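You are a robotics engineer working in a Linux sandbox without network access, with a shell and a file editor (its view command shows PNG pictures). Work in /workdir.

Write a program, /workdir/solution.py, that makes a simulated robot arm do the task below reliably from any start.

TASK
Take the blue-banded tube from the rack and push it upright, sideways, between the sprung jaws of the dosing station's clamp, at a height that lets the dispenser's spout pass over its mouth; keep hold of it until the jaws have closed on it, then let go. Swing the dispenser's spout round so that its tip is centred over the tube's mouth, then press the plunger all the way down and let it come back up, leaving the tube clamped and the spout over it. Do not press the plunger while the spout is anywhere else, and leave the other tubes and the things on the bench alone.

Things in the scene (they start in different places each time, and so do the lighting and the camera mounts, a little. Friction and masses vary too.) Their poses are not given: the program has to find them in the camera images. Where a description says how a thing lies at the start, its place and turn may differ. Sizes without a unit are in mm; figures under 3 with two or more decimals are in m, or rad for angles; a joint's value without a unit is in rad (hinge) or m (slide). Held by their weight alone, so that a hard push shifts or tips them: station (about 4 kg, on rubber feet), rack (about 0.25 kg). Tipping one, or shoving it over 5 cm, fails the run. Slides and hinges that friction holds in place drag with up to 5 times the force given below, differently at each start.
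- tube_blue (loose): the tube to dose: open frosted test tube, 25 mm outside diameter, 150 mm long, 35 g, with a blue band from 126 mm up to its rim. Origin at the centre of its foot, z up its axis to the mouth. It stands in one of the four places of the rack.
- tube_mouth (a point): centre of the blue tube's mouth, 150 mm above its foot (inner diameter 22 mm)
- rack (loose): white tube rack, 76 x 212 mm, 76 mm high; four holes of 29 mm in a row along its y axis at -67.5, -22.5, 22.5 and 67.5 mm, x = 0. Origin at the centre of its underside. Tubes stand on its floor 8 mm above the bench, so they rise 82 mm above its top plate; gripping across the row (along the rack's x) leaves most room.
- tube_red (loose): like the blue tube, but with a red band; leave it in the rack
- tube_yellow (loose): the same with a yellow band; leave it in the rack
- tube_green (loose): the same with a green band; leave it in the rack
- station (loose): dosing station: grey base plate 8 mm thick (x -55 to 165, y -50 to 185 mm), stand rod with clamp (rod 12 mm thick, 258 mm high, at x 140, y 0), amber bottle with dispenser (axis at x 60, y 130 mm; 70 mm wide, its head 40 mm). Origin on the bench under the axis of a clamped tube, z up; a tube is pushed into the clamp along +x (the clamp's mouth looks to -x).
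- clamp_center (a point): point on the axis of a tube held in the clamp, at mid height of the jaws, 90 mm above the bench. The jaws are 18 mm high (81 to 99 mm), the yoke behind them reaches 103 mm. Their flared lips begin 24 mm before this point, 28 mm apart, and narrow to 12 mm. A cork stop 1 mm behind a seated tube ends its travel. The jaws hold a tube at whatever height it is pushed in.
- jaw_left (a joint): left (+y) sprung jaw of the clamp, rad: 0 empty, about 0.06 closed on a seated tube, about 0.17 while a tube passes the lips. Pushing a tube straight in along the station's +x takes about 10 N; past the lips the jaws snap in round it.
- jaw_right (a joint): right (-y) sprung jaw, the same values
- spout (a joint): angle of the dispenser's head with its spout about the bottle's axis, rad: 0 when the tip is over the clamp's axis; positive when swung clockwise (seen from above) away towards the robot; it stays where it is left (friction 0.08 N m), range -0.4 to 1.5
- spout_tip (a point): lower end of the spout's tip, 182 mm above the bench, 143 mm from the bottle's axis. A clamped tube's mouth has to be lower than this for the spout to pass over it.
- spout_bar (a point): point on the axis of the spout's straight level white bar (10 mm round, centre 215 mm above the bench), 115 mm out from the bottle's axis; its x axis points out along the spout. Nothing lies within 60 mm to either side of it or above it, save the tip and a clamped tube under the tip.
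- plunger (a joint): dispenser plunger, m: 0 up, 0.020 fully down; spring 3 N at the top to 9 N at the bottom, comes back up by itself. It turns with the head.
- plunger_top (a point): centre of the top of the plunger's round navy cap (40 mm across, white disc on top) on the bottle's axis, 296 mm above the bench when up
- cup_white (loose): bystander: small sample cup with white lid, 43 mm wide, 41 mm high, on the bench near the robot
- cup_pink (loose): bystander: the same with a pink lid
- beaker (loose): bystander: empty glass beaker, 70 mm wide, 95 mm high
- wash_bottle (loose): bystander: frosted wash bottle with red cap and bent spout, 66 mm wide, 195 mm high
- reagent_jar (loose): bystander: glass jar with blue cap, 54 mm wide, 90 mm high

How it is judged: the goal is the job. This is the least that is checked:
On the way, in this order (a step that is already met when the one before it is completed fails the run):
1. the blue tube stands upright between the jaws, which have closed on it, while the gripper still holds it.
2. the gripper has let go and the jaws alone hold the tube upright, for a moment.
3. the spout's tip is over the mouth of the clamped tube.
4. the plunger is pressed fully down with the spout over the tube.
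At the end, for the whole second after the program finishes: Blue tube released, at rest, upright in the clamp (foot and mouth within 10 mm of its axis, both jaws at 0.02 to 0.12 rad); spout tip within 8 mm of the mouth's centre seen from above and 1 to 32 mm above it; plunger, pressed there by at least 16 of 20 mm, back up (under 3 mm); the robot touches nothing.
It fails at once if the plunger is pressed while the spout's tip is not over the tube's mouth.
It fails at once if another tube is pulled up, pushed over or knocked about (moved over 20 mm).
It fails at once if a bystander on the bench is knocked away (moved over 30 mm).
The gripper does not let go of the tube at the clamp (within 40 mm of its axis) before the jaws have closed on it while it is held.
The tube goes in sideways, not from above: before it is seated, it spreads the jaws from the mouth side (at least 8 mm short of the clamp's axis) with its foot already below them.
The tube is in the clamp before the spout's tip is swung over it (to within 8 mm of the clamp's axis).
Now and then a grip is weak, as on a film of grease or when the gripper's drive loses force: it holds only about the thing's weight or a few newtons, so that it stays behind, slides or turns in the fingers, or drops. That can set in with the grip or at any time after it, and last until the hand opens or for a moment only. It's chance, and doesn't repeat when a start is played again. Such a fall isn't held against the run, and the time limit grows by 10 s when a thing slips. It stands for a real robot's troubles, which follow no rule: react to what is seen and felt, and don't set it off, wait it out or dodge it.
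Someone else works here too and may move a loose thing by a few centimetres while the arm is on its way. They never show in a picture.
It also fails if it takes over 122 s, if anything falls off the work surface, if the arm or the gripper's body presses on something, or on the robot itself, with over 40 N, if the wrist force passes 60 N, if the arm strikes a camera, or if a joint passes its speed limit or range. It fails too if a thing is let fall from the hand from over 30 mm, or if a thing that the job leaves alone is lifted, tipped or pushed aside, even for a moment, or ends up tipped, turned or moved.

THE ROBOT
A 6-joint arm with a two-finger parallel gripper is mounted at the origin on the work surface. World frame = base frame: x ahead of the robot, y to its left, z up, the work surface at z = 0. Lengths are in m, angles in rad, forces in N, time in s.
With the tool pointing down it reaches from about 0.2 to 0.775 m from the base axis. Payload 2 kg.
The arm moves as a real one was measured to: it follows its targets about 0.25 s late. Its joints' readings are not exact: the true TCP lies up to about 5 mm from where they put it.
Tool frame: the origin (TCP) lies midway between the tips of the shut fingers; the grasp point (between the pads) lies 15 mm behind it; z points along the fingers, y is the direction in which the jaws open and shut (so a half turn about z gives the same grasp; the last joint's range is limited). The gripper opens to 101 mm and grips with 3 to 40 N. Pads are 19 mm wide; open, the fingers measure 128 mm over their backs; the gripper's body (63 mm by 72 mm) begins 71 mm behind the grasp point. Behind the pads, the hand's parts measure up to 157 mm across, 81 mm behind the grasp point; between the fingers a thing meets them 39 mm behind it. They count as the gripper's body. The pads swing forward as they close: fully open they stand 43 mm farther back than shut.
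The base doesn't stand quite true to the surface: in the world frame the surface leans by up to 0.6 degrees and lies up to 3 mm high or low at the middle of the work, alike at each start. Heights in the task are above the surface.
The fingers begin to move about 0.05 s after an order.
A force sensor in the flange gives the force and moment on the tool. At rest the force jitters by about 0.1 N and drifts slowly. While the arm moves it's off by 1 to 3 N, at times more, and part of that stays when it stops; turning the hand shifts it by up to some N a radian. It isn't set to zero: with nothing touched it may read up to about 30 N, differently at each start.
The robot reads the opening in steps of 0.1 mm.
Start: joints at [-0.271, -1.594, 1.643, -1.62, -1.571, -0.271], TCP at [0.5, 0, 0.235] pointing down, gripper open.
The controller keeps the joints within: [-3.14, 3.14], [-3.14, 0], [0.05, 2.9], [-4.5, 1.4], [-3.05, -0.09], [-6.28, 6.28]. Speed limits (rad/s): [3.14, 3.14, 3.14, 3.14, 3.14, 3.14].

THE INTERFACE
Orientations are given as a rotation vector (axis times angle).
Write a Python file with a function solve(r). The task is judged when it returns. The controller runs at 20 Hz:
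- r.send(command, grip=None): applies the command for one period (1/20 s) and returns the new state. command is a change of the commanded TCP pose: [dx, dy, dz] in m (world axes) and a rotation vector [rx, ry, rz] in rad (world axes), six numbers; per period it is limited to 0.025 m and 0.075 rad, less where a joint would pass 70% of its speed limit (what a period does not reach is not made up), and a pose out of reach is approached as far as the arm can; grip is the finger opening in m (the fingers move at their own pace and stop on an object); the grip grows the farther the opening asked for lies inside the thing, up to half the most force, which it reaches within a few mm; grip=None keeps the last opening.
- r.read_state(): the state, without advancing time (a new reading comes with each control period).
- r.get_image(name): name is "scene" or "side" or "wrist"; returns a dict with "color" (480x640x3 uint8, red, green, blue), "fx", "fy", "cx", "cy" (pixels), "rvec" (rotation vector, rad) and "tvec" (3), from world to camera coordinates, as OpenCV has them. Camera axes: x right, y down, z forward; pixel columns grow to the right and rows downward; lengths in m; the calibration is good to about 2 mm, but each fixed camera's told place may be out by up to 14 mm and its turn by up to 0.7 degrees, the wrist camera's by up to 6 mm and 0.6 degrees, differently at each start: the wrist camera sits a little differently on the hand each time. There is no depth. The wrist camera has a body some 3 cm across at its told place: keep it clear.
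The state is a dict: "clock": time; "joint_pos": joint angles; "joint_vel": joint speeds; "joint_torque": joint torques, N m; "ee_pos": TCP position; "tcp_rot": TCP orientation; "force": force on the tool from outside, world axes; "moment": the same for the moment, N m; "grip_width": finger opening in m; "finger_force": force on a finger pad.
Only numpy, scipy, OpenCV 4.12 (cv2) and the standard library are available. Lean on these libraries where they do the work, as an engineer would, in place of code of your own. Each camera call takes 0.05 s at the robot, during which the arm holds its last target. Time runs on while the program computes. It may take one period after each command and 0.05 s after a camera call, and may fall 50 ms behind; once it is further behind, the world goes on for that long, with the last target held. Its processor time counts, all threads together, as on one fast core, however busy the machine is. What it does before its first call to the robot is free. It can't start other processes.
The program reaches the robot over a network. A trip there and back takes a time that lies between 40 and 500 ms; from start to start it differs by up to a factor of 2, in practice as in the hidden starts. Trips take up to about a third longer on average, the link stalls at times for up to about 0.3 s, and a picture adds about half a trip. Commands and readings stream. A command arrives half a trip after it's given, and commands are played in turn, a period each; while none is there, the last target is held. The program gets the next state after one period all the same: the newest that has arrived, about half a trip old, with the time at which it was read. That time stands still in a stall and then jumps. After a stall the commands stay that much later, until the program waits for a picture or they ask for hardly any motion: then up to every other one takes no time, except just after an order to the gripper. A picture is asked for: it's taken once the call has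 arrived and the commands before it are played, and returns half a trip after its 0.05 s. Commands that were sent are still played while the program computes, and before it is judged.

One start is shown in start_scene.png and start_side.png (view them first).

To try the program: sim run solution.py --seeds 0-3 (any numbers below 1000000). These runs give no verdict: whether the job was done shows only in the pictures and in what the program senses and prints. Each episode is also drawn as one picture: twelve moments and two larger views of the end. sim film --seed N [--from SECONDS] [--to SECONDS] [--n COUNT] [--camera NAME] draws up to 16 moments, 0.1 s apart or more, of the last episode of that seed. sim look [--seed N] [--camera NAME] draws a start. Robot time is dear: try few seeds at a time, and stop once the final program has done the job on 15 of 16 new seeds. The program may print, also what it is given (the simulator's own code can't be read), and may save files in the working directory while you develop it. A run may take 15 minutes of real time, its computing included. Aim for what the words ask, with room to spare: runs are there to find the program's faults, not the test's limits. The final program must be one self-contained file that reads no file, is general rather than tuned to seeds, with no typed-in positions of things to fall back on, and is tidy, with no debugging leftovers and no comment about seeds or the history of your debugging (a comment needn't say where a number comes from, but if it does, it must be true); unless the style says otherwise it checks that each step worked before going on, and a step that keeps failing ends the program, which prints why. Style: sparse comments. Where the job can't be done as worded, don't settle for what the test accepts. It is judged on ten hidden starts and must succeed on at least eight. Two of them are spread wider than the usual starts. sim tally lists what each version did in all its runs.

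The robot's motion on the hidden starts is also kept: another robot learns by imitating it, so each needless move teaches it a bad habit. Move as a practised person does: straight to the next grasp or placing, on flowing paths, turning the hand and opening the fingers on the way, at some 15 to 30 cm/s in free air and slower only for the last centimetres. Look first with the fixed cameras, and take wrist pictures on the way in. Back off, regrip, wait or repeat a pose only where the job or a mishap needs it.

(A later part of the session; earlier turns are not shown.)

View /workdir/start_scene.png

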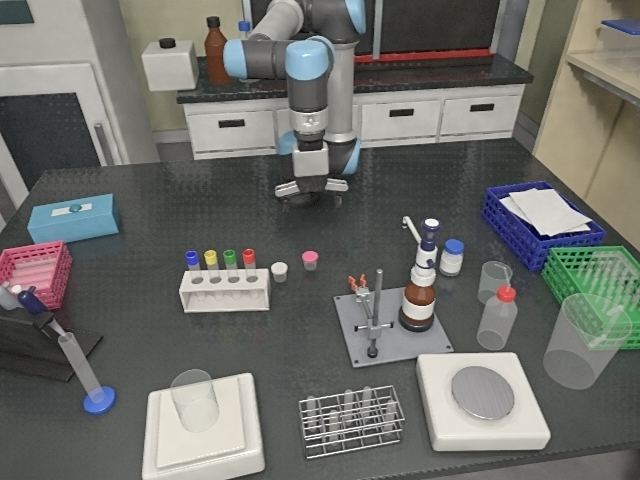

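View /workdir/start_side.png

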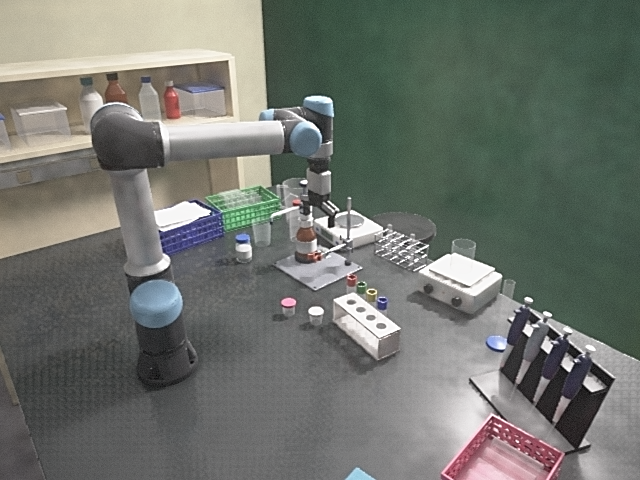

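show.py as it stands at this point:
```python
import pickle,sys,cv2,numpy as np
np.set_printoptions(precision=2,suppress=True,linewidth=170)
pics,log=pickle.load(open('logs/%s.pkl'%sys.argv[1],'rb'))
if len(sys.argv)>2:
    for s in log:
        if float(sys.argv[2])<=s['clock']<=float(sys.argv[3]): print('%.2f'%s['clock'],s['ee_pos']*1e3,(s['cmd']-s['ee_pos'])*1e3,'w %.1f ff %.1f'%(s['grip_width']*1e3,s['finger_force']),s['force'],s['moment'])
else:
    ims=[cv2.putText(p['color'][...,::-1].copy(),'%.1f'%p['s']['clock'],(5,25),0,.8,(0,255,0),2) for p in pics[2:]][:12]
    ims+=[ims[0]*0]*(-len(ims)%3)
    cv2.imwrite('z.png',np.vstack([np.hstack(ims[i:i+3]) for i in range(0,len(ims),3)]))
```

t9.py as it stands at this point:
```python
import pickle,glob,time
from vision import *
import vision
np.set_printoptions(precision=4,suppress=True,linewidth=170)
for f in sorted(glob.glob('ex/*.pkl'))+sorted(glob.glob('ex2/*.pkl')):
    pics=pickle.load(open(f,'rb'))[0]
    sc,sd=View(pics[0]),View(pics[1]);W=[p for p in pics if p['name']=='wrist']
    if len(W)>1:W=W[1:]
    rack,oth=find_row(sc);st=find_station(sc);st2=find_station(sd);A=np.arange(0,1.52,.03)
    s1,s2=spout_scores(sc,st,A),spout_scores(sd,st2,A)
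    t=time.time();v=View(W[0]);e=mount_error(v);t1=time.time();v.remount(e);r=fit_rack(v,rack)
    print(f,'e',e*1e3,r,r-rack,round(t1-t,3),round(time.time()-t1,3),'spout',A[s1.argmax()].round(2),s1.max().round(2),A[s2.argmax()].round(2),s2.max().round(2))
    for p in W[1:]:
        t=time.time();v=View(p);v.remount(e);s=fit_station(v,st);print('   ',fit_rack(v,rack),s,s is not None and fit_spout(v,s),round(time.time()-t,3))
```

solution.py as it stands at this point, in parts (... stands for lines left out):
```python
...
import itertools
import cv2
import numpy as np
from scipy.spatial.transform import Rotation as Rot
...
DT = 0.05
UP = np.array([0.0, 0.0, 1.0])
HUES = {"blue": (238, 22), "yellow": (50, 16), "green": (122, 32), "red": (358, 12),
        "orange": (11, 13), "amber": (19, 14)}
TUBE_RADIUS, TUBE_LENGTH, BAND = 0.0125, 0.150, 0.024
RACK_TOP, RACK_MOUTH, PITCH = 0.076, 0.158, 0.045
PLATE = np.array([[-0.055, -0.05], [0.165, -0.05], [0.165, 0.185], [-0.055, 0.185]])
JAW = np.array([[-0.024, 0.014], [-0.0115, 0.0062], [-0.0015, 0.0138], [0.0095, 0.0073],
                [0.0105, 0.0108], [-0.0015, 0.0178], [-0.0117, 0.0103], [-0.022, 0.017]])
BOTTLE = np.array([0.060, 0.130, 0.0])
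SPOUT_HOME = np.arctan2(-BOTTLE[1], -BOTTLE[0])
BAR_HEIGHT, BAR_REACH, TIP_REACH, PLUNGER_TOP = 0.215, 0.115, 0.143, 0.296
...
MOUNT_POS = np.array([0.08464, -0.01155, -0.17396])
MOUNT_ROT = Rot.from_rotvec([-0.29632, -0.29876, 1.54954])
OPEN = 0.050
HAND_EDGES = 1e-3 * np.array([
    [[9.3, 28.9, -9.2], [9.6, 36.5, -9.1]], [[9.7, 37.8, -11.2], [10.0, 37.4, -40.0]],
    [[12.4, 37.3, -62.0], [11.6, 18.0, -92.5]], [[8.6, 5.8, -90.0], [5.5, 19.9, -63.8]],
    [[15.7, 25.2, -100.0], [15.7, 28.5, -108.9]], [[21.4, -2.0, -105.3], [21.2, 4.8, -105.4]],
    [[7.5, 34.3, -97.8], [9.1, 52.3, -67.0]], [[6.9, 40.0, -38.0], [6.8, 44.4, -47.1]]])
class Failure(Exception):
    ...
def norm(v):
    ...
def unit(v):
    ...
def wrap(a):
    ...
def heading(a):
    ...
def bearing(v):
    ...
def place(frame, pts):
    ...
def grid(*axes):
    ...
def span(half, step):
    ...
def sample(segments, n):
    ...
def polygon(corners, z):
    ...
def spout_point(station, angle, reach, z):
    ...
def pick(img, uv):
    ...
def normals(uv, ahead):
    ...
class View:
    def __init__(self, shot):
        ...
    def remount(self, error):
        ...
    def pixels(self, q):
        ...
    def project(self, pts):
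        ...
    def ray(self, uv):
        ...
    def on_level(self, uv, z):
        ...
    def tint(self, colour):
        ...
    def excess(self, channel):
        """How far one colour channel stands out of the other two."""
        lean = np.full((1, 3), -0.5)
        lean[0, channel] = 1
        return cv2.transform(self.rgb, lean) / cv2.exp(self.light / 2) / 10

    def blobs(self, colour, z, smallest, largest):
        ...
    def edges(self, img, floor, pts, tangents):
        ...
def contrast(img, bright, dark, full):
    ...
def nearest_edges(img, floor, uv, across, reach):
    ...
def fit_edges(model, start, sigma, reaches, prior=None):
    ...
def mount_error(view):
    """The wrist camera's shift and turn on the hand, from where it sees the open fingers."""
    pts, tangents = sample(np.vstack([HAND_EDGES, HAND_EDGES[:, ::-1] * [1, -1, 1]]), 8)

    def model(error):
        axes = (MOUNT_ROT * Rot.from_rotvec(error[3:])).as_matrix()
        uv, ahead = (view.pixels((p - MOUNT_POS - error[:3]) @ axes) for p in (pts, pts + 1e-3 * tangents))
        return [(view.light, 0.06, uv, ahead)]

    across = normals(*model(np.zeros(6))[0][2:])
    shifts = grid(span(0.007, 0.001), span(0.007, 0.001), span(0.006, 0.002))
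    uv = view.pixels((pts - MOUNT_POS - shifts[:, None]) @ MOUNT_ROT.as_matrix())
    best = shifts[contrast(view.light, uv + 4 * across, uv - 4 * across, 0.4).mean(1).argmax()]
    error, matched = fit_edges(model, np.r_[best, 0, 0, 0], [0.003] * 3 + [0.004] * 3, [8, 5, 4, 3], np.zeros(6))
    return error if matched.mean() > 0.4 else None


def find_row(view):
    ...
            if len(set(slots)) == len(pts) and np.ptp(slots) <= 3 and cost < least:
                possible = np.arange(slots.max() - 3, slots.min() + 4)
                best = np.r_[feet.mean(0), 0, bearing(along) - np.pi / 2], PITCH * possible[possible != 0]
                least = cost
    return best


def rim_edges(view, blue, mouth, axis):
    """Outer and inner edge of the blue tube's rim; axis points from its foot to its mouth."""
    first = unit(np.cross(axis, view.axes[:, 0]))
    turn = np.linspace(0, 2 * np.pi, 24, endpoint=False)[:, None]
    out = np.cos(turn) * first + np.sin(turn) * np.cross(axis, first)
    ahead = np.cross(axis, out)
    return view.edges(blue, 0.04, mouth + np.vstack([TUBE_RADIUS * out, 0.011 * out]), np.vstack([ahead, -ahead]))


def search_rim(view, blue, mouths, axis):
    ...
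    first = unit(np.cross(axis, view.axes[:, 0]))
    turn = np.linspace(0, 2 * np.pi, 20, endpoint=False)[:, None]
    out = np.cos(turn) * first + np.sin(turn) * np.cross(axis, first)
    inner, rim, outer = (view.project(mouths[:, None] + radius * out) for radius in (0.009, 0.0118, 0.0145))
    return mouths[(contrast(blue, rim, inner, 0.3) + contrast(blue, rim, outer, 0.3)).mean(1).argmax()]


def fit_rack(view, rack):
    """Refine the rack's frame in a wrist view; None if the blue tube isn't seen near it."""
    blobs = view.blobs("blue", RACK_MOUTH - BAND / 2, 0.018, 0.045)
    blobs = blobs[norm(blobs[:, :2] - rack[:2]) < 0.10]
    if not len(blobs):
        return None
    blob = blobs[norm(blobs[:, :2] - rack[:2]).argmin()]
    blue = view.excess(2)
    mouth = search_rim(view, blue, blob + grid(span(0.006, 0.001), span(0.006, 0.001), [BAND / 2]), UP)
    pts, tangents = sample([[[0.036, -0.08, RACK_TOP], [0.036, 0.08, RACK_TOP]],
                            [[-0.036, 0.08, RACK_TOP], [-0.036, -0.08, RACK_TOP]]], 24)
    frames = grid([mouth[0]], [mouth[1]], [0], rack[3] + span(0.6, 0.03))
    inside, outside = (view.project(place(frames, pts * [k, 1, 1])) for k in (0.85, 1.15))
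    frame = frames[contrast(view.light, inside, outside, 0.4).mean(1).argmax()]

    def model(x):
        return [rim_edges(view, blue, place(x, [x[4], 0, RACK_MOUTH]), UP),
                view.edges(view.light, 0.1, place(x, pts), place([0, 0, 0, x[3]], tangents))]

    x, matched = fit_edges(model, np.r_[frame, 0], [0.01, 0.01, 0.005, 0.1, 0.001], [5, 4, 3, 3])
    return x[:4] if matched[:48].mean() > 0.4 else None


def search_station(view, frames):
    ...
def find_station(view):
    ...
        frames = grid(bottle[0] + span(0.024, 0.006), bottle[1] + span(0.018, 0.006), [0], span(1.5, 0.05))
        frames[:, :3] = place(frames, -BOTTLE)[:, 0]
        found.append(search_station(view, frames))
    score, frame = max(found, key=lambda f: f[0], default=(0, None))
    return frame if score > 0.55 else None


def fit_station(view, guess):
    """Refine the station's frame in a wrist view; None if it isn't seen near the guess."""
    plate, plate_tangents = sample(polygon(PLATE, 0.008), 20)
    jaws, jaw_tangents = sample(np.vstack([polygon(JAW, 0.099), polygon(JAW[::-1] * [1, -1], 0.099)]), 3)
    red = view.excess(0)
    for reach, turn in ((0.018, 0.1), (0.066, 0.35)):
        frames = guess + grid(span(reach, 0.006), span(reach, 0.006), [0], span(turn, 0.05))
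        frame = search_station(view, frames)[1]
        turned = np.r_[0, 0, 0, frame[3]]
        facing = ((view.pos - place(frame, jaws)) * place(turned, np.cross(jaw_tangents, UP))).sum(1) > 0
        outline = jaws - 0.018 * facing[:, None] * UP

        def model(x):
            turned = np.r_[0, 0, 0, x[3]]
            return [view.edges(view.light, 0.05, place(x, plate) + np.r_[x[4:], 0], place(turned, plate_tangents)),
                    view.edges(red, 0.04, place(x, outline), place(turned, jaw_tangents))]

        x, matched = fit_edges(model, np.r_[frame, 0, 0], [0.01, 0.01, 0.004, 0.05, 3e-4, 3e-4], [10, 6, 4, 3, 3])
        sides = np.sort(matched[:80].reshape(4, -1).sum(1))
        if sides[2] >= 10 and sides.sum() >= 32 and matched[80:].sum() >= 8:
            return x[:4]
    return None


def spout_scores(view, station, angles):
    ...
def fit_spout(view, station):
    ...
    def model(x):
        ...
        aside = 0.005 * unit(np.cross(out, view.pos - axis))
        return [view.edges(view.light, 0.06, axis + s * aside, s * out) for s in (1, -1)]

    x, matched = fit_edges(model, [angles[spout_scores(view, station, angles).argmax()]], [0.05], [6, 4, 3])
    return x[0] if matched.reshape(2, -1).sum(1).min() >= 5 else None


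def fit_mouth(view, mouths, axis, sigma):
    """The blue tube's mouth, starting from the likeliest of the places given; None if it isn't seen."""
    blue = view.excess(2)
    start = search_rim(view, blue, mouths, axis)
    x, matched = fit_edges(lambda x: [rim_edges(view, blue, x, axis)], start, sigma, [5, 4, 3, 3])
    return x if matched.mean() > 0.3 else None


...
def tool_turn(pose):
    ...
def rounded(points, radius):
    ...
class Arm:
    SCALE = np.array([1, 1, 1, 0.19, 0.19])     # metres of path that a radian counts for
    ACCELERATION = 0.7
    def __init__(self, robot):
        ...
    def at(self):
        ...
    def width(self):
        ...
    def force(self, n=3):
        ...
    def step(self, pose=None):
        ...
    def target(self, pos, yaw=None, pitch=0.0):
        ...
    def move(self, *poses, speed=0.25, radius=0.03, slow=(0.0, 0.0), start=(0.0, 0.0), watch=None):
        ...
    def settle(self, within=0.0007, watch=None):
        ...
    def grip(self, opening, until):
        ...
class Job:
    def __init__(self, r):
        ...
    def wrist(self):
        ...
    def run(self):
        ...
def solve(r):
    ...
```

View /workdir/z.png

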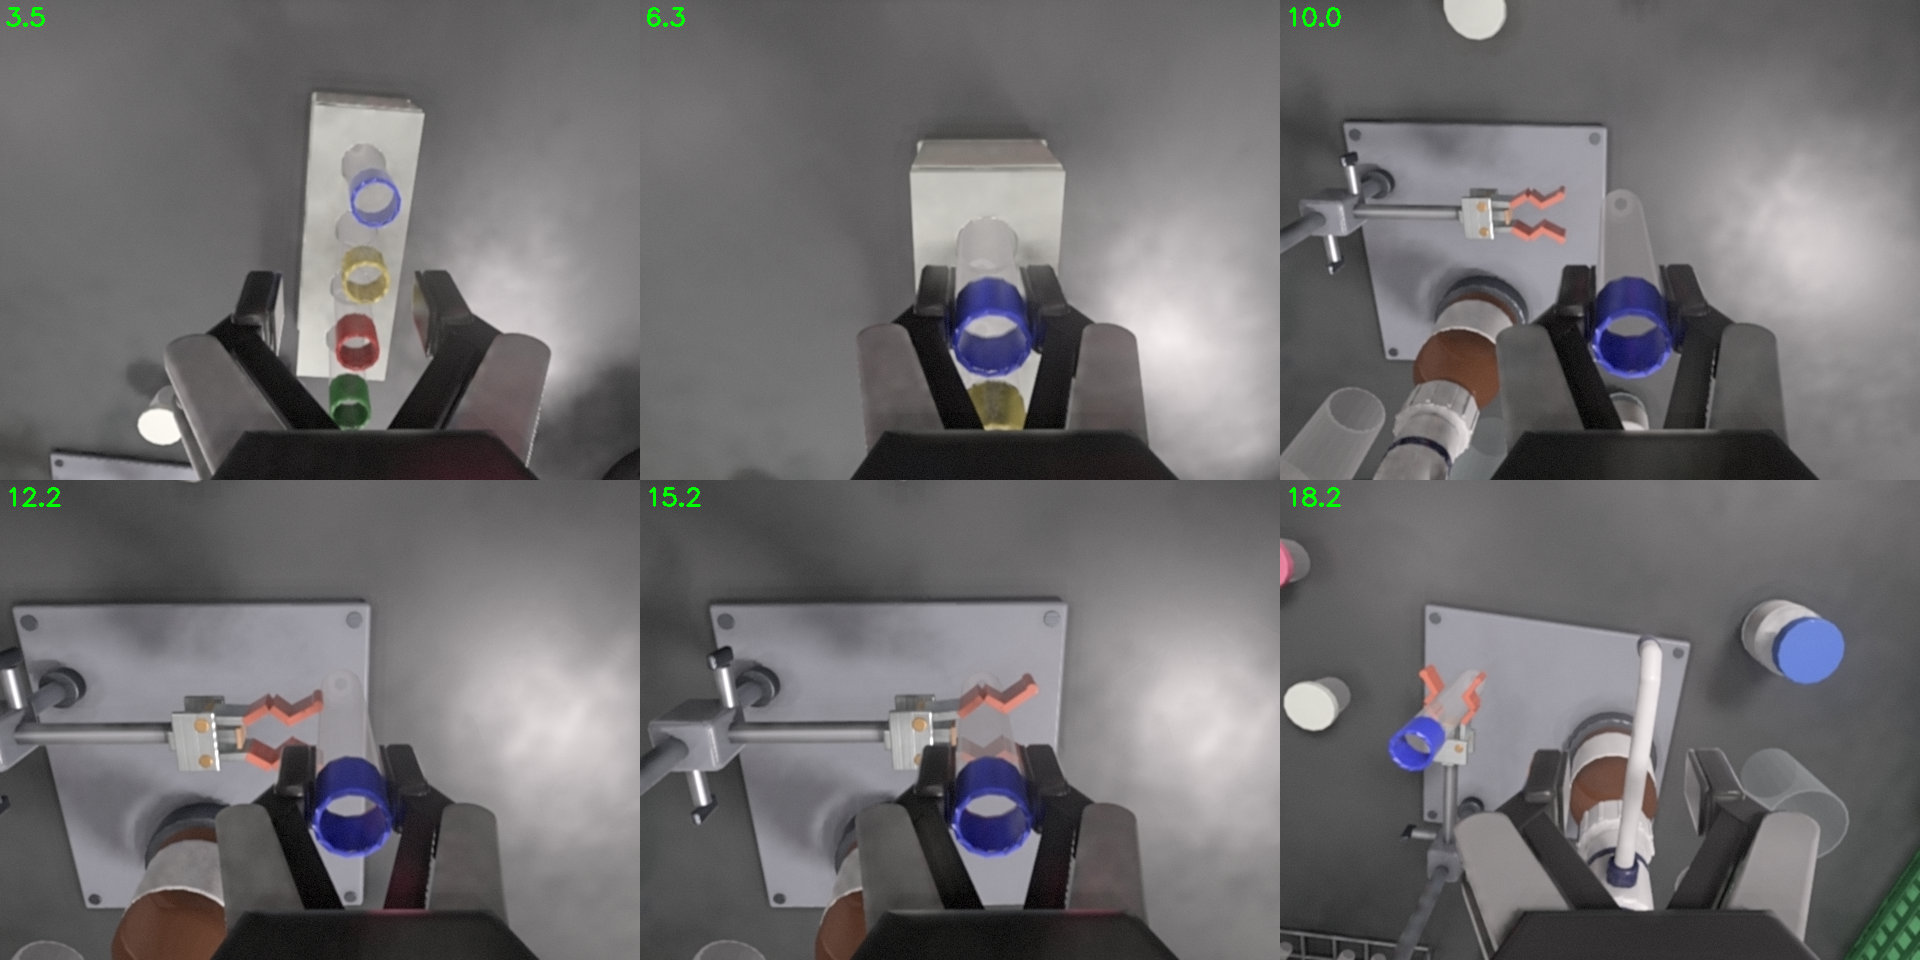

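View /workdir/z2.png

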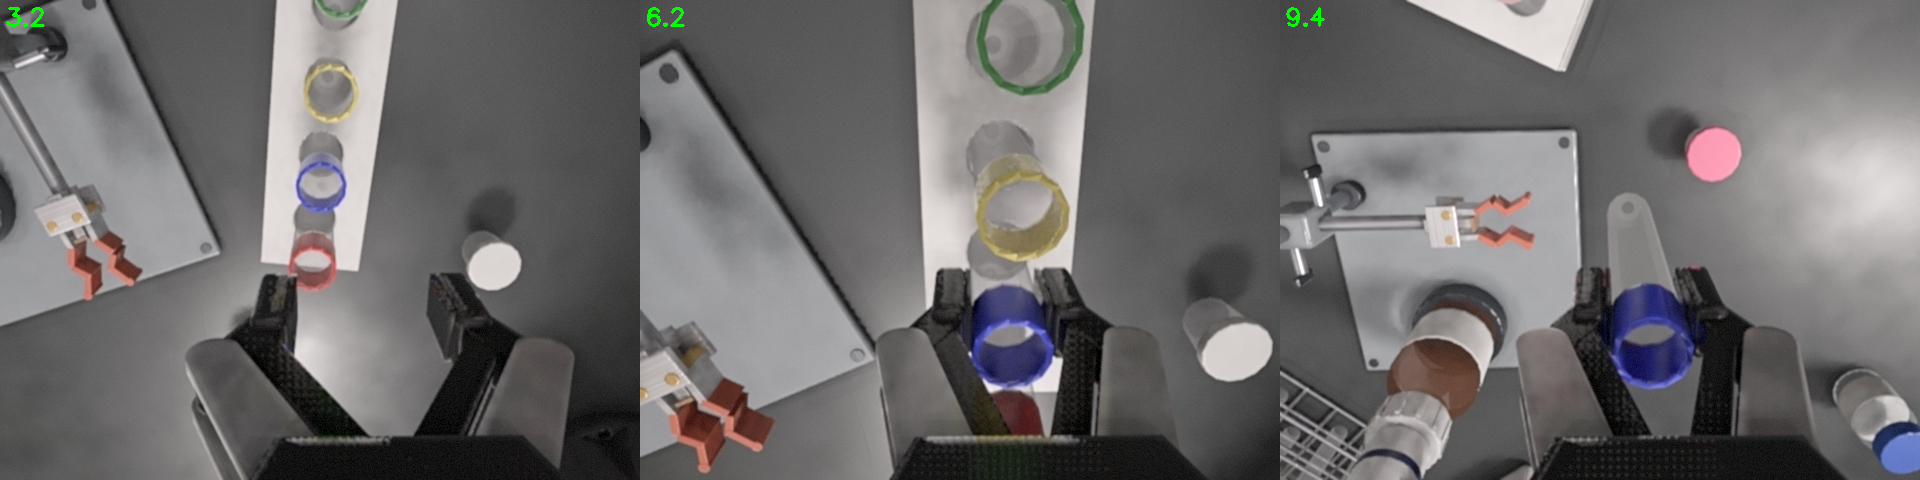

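```bash
cd /workdir; python3 - <<'E'
s=open('vision.py').read()
a=s.index('def rim_edges');b=s.index('def fit_rack')
s=s[:a]+'''def band_outline(view, mouth, axis):
    """Points and tangents on the blue band's outline, for an axis pointing out of the mouth.

    The first 32 lie on the rim, which always shows well; the last 14 on the band's lower end.
    """
    sight = view.pos - mouth
    near = unit(sight - (sight @ axis) * axis)
    pts, tangents = [], []
    for middle, half, n, radius, depth, sense in ((np.pi, 1.6, 16, TUBE_RADIUS, 0, 1), (0, 1.1, 16, 0.011, 0, -1),
                                                  (0, 1.0, 8, TUBE_RADIUS, BAND, 1), (np.pi, 0.6, 6, 0.011, BAND, -1)):
        turn = middle + np.linspace(-half, half, n)[:, None]
        out = np.cos(turn) * near + np.sin(turn) * np.cross(axis, near)
        pts.append(mouth + radius * out - depth * axis)
        tangents.append(sense * np.cross(axis, out))
    return np.vstack(pts), np.vstack(tangents)


def search_mouth(view, blue, mouths, axis):
    """The likeliest of many places of the blue tube's mouth."""
    middle = mouths.mean(0)
    pts, tangents = band_outline(view, middle, axis)
    across = 2 * normals(view.project(pts), view.project(pts + 1e-3 * tangents))
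    uv = view.project(mouths[:, None] + pts - middle)
    return mouths[contrast(blue, uv + across, uv - across, 0.25).mean(1).argmax()]


'''+s[b:]
s=s.replace('search_rim(view, blue, blob','search_mouth(view, blue, blob')
s=s.replace('''        return [rim_edges(view, blue, place(x, [x[4], 0, RACK_MOUTH]), UP),''','''        rim, rim_tangents = band_outline(view, place(x, [x[4], 0, RACK_MOUTH]), UP)
        return [view.edges(blue, 0.04, rim[:32], rim_tangents[:32]),''').replace('matched[:48].mean() > 0.4','matched[:32].mean() > 0.5')
s=s.replace('''0.4).mean(1).argmax()]

    def model(x):
        rim,''','''0.4).mean(1).argmax()]
    outlined = np.sign(pts[:, 0]) * ((view.pos - frame[:3]) @ heading(frame[3])) < 0.028
    pts, tangents = pts[outlined], tangents[outlined]

    def model(x):
        rim,''')
s=s.replace('def fit_station(view, guess):','def fit_station(view, guess, empty):').replace('''            return [view.edges(view.light, 0.05, place(x, plate) + np.r_[x[4:], 0], place(turned, plate_tangents)),
                    view.edges(red, 0.04, place(x, outline), place(turned, jaw_tangents))]''','''            parts = [view.edges(view.light, 0.05, place(x, plate) + np.r_[x[4:], 0], place(turned, plate_tangents))]
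            if empty:
                parts.append(view.edges(red, 0.04, place(x, outline), place(turned, jaw_tangents)))
            return parts''').replace('and matched[80:].sum() >= 8','and (matched[80:].sum() >= 8 or not empty)')
s=s[:s.index('def fit_mouth')]+'''def fit_tube(view, mouths, axis, sigma, lean=1e-4):
    """The blue tube's mouth and axis, starting from the likeliest of the mouths given, or None.

    sigma is how far the mouth may shift along the tool's axes, lean how far the axis may lean.
    """
    blue = view.excess(2)
    start = search_mouth(view, blue, mouths, axis)

    def tube(x):
        return start + view.tool_axes @ x[:3], unit(axis + x[3] * view.tool_axes[:, 0])

    x, matched = fit_edges(lambda x: [view.edges(blue, 0.04, *band_outline(view, *tube(x)))],
                           np.zeros(4), [*sigma, lean], [6, 4, 3, 3])
    return tube(x) if matched.mean() > 0.4 else None
'''
open('vision.py','w').write(s)
E
sed -i 's/fit_station(v,st)/fit_station(v,st,True)/' t9.py; python3 t9.py | cut -c1-130 | grep -v '^    None'
cat > t11.py <<'E'
import pickle,glob
from vision import *
np.set_printoptions(precision=4,suppress=True,linewidth=170)
ims=[]
for f in ('1.7791','1.7874'):
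    pics,log=pickle.load(open('logs/%s.pkl'%f,'rb'))
    V=[View(p) for p in pics[2:]];e=mount_error(V[0]);st=find_station(View(pics[0]))
    for v in V:v.remount(e)
    print(fit_rack(V[0],find_row(View(pics[0]))[0]))
    for i,v in enumerate(V[1:]):
        if i<4:
            g=grid(span(.012,.001),span(.001,.001),np.arange(-.056,-.005,.002))
            m,a=fit_tube(v,v.tool_pos+g@v.tool_axes.T,-v.tool_axes[:,2],[.005,.005,.005],.1);print((m-v.tool_pos)@v.tool_axes,a@v.tool_axes,m)
        else:
            st=fit_station(v,st,False);m,a=fit_tube(v,place(st,grid(span(.01,.001),span(.01,.001),.169+span(.012,.003))),UP,[.005]*3);print(st,m-st[:3],fit_spout(v,st))
        uv=v.project(band_outline(v,m,a)[0]);c=uv.mean(0).astype(int)-60
        im=cv2.resize(np.clip(v.excess(2)[c[1]:c[1]+120,c[0]:c[0]+120,None]*[150]*3+30,0,255).astype(np.uint8) if 0 else v.rgb[c[1]:c[1]+120,c[0]:c[0]+120,::-1].astype(np.uint8),None,fx=4,fy=4,interpolation=cv2.INTER_CUBIC)
        for u in uv:cv2.circle(im,tuple(((u-c)*4+2).astype(int)),2,(0,255,0),-1)
        ims.append(im)
ims.append(ims[0]*0)
cv2.imwrite('z.png',np.vstack([np.hstack(ims[:4]),np.hstack(ims[4:8])]))
E
python3 t11.py
```

View /workdir/z.png

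```text
ex/0.405.pkl e [ 1.8386 -2.9268 -0.0657  5.6577  2.5012  6.4198] [ 0.4402 -0.1651  0.006   0.4011] [ 0.035   0.0004  0.006  -0.016
    [ 0.4403 -0.1653  0.0065  0.4023] [ 0.5433 -0.0376  0.0102 -0.738 ] None 0.033
    [ 0.44   -0.1655  0.0067  0.4022] None False 0.101
ex/0.441.pkl e [ 1.2732  3.0919 -0.7168  2.5078  1.3733  4.114 ] [ 0.4333 -0.2953  0.0073  0.1448] [-0.0085  0.      0.0073  0.006
    [ 0.4329 -0.2946  0.0058  0.1474] None False 0.089
    [ 0.4327 -0.2948  0.0063  0.1475] None False 0.091
ex2/0.4363.pkl e [ 0.6202 -1.3245  3.2976 -1.0064 -1.1701  0.9241] [ 0.4504 -0.2605  0.0077 -0.378 ] [ 0.0136 -0.0061  0.0077  0.0
ex2/0.4369.pkl e [-0.141  -3.1218  1.5216 -5.6118 -4.3389  0.3393] [ 0.4488 -0.2808  0.007   0.0246] [ 0.0113 -0.0032  0.007   0.0
ex2/0.4546.pkl e [ 2.4936 -1.0395 -3.223  -4.5016 -2.1649  5.2482] [ 0.4765 -0.2798  0.0085  0.3492] [ 0.0223 -0.0087  0.0085  0.0
ex2/0.4620.pkl e [-1.1167 -1.6239  0.3021  1.6772  4.0192 -3.7741] [ 0.4721 -0.4217  0.0089 -0.1369] [0.01   0.0046 0.0089 0.0166]
ex2/0.4714.pkl e [ 1.7145  1.7857 -1.3752 -4.719   1.9968 -4.7938] [ 0.4942 -0.3495  0.0081  0.014 ] [ 0.0218  0.0002  0.0081 -0.0
ex2/0.4716.pkl e [ 2.3477 -2.1217  2.7394  0.7296  1.9553 -4.0518] [ 0.4638 -0.3901  0.0075 -0.5063] [-0.0084 -0.0142  0.0075  0.0
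ex2/0.5136.pkl e [-2.4446 -1.0461  1.4784  0.3683  3.844  -3.4029] [ 0.5095 -0.2406  0.0083  0.1637] [-0.0049 -0.0025  0.0083  0.0
ex2/0.5224.pkl e [-4.0605  0.413   1.8233 -1.995  -2.8424 -3.137 ] [ 0.5218 -0.2741  0.0072  0.2696] [-0.0011  0.0006  0.0072  0.0
ex2/0.5254.pkl e [-2.7285  4.4025  1.138   7.6223  1.0736  5.1698] [ 0.53   -0.2779  0.0075  0.2932] [ 0.004  -0.0036  0.0075  0.0
ex2/0.5497.pkl e [-2.1337 -0.0944 -0.3496 -2.6275 -5.5243  1.7543] [ 0.5646 -0.1243  0.006   0.1763] [0.0139 0.0044 0.006  0.0038]
ex2/0.6361.pkl e [ 2.7203 -0.3536  1.5899 -0.3218  2.9823 -3.0745] [ 0.6262 -0.218   0.0091  0.36  ] [-0.0107 -0.0136  0.0091  0.0
ex2/0.6408.pkl e [ 1.5862 -2.1046 -0.7206  3.2275 -0.6698  2.0911] [ 0.6489 -0.1905  0.0065  0.2424] [ 0.0075 -0.006   0.0065 -0.0
[ 0.4401 -0.165   0.0061  0.4013]
[-0.0019  0.0003 -0.0456] [-0.0077  0.     -1.    ] [ 0.4396 -0.1644  0.1647]
[ 0.0006  0.     -0.0491] [ 0.0277 -0.     -0.9996] [0.4586 0.0099 0.2953]
[ 0.4333 -0.2954  0.0079  0.1447]
[-0.002   0.0001 -0.0415] [ 0.0131  0.     -0.9999] [ 0.4342 -0.2955  0.1668]
[-0.0003  0.0001 -0.0447] [ 0.0247  0.     -0.9997] [0.4405 0.1003 0.2914]
[-0.0005  0.0002 -0.0439] [ 0.0251  0.     -0.9997] [0.4659 0.1192 0.1824]
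[-0.0006  0.0001 -0.0435] [ 0.0257  0.     -0.9997] [0.5015 0.1223 0.1818]
[0.4998 0.1252 0.0056 0.0806] [ 0.003  -0.0006  0.1723] 1.1145571134970063
```

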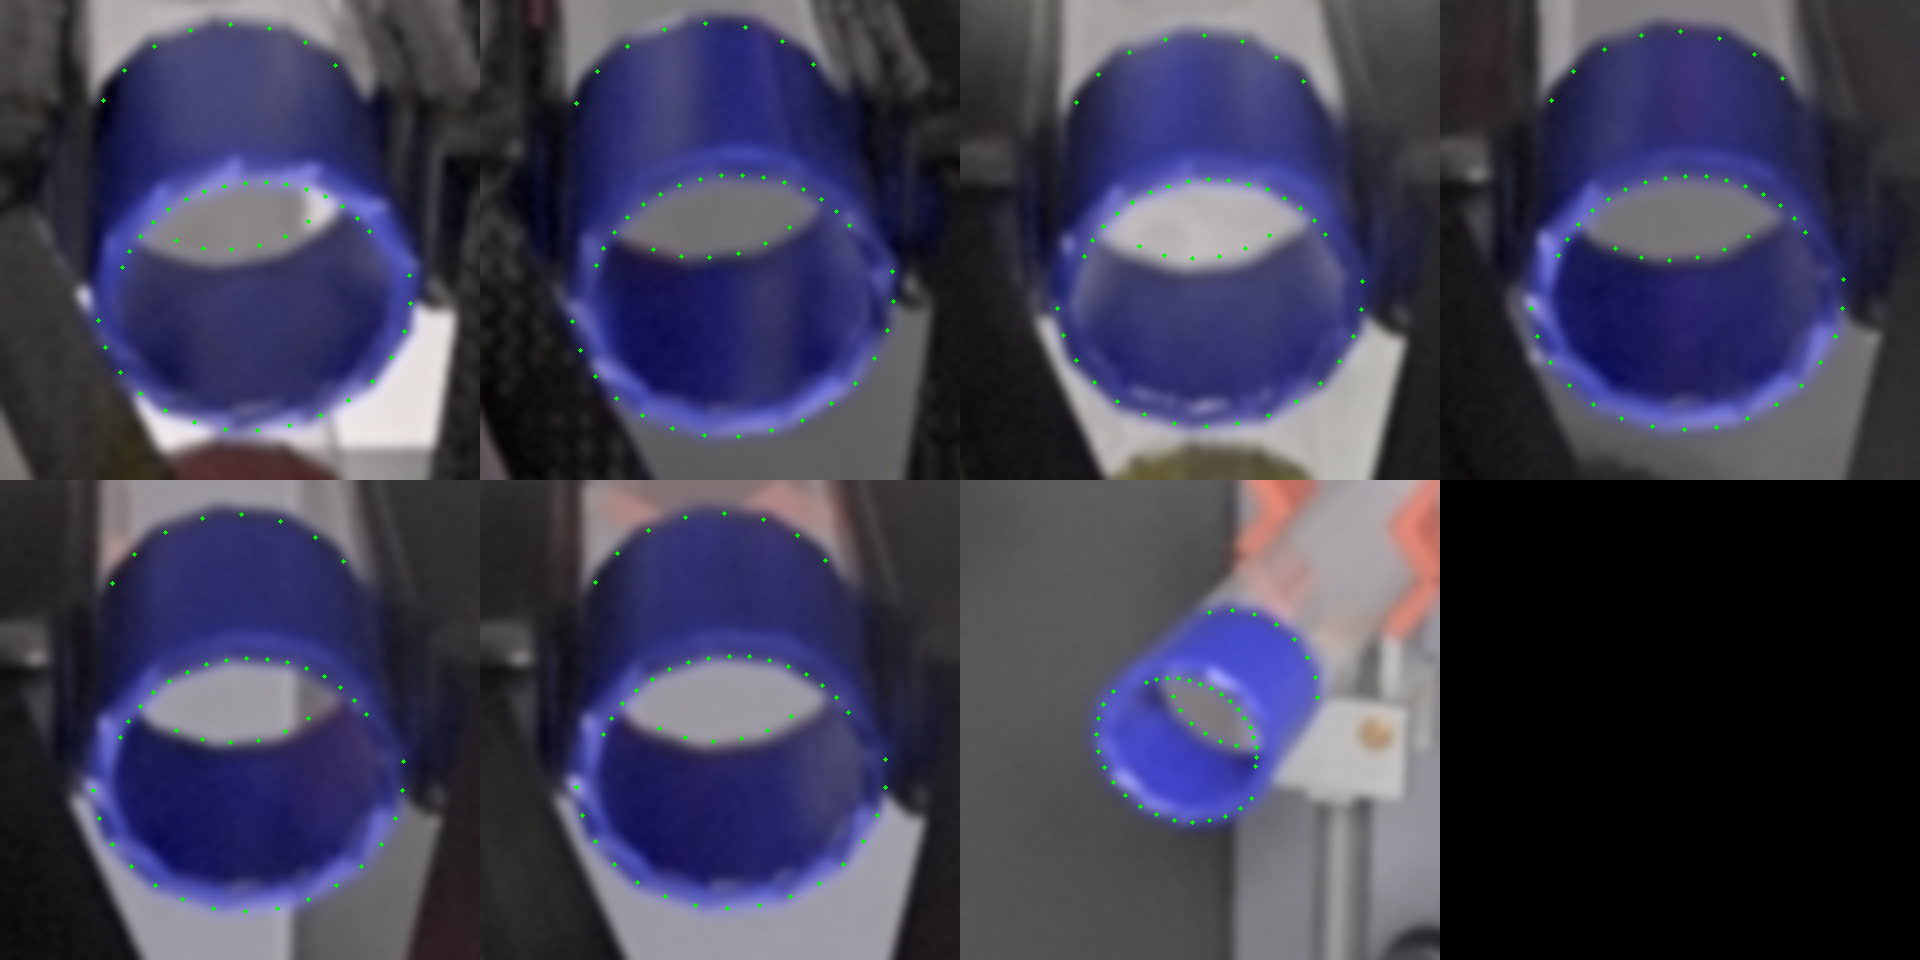

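```bash
cd /workdir; python3 - <<'E'
s=open('vision.py').read()
s=s.replace("return cv2.transform(self.rgb, lean) / cv2.exp(self.light / 2) / 10","return cv2.transform(self.rgb, lean) / 100")
s=s.replace('''def search_mouth''','''def body_outline(view, mouth, axis):
    """Points and tangents on the outline of the tube's frosted sides and round foot."""
    centre = mouth - (TUBE_LENGTH - TUBE_RADIUS) * axis
    sight = unit(view.pos - centre)
    aside = unit(np.cross(axis, sight))
    turn = np.linspace(0.3, np.pi - 0.3, 12)[:, None]
    out = np.cos(turn) * aside + np.sin(turn) * np.cross(aside, sight)
    up = np.linspace(0, 0.07, 8)[:, None] * axis
    out = np.vstack([out, np.repeat([aside, -aside], 8, axis=0)])
    return centre + TUBE_RADIUS * out + np.vstack([np.zeros((12, 3)), up, up]), np.cross(sight, out)


def search_mouth''')
s=s.replace('''    x, matched = fit_edges(lambda x: [view.edges(blue, 0.04, *band_outline(view, *tube(x)))],
                           np.zeros(4), [*sigma, lean], [6, 4, 3, 3])
    return tube(x) if matched.mean() > 0.4 else None''','''    def band(x):
        return [view.edges(blue, 0.04, *band_outline(view, *tube(x)))]

    def whole(x):
        return band(x) + [view.edges(view.light, 0.04, *body_outline(view, *tube(x)))]

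    x = fit_edges(band, np.zeros(4), [*sigma, lean], [6, 4, 3])[0]
    x, matched = fit_edges(whole, x, [*sigma, lean], [7, 4, 3], np.zeros(4))
    return tube(x) if matched[:46].mean() > 0.4 else None''')
open('vision.py','w').write(s)
s=open('t11.py').read()
s=s.replace("uv=v.project(band_outline(v,m,a)[0]);c=uv.mean(0).astype(int)-60","uv=v.project(np.vstack([band_outline(v,m,a)[0],body_outline(v,m,a)[0]]));c=np.maximum(uv.mean(0).astype(int)-120,0)").replace('+120','+240').replace('fx=4,fy=4','fx=2,fy=2').replace('*4+2).astype(int)),2','*2+1).astype(int)),1')
open('t11.py','w').write(s)
E
python3 t11.py
```

View /workdir/z.png

```text
[ 0.44   -0.1648  0.0062  0.4013]
[-0.0008  0.0002 -0.0475] [-0.0056  0.     -1.    ] [ 0.4401 -0.1653  0.1665]
[ 0.0007 -0.0001 -0.0495] [-0.007 -0.    -1.   ] [0.4586 0.0097 0.2958]
[ 0.4334 -0.2952  0.0083  0.1447]
[-0.0015  0.0001 -0.0429] [ 0.0005  0.     -1.    ] [ 0.4343 -0.296   0.1681]
[-0.0004  0.0002 -0.0448] [-0.0133  0.     -0.9999] [0.4404 0.1004 0.2915]
[-0.0006  0.0001 -0.0444] [ 0.0061  0.     -1.    ] [0.466  0.1192 0.1828]
[-0.0002  0.0001 -0.0445] [ 0.0078  0.     -1.    ] [0.5015 0.1219 0.1827]
[0.4998 0.1252 0.0056 0.0806] [ 0.0024 -0.0003  0.1726] 1.1145571134970063
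```

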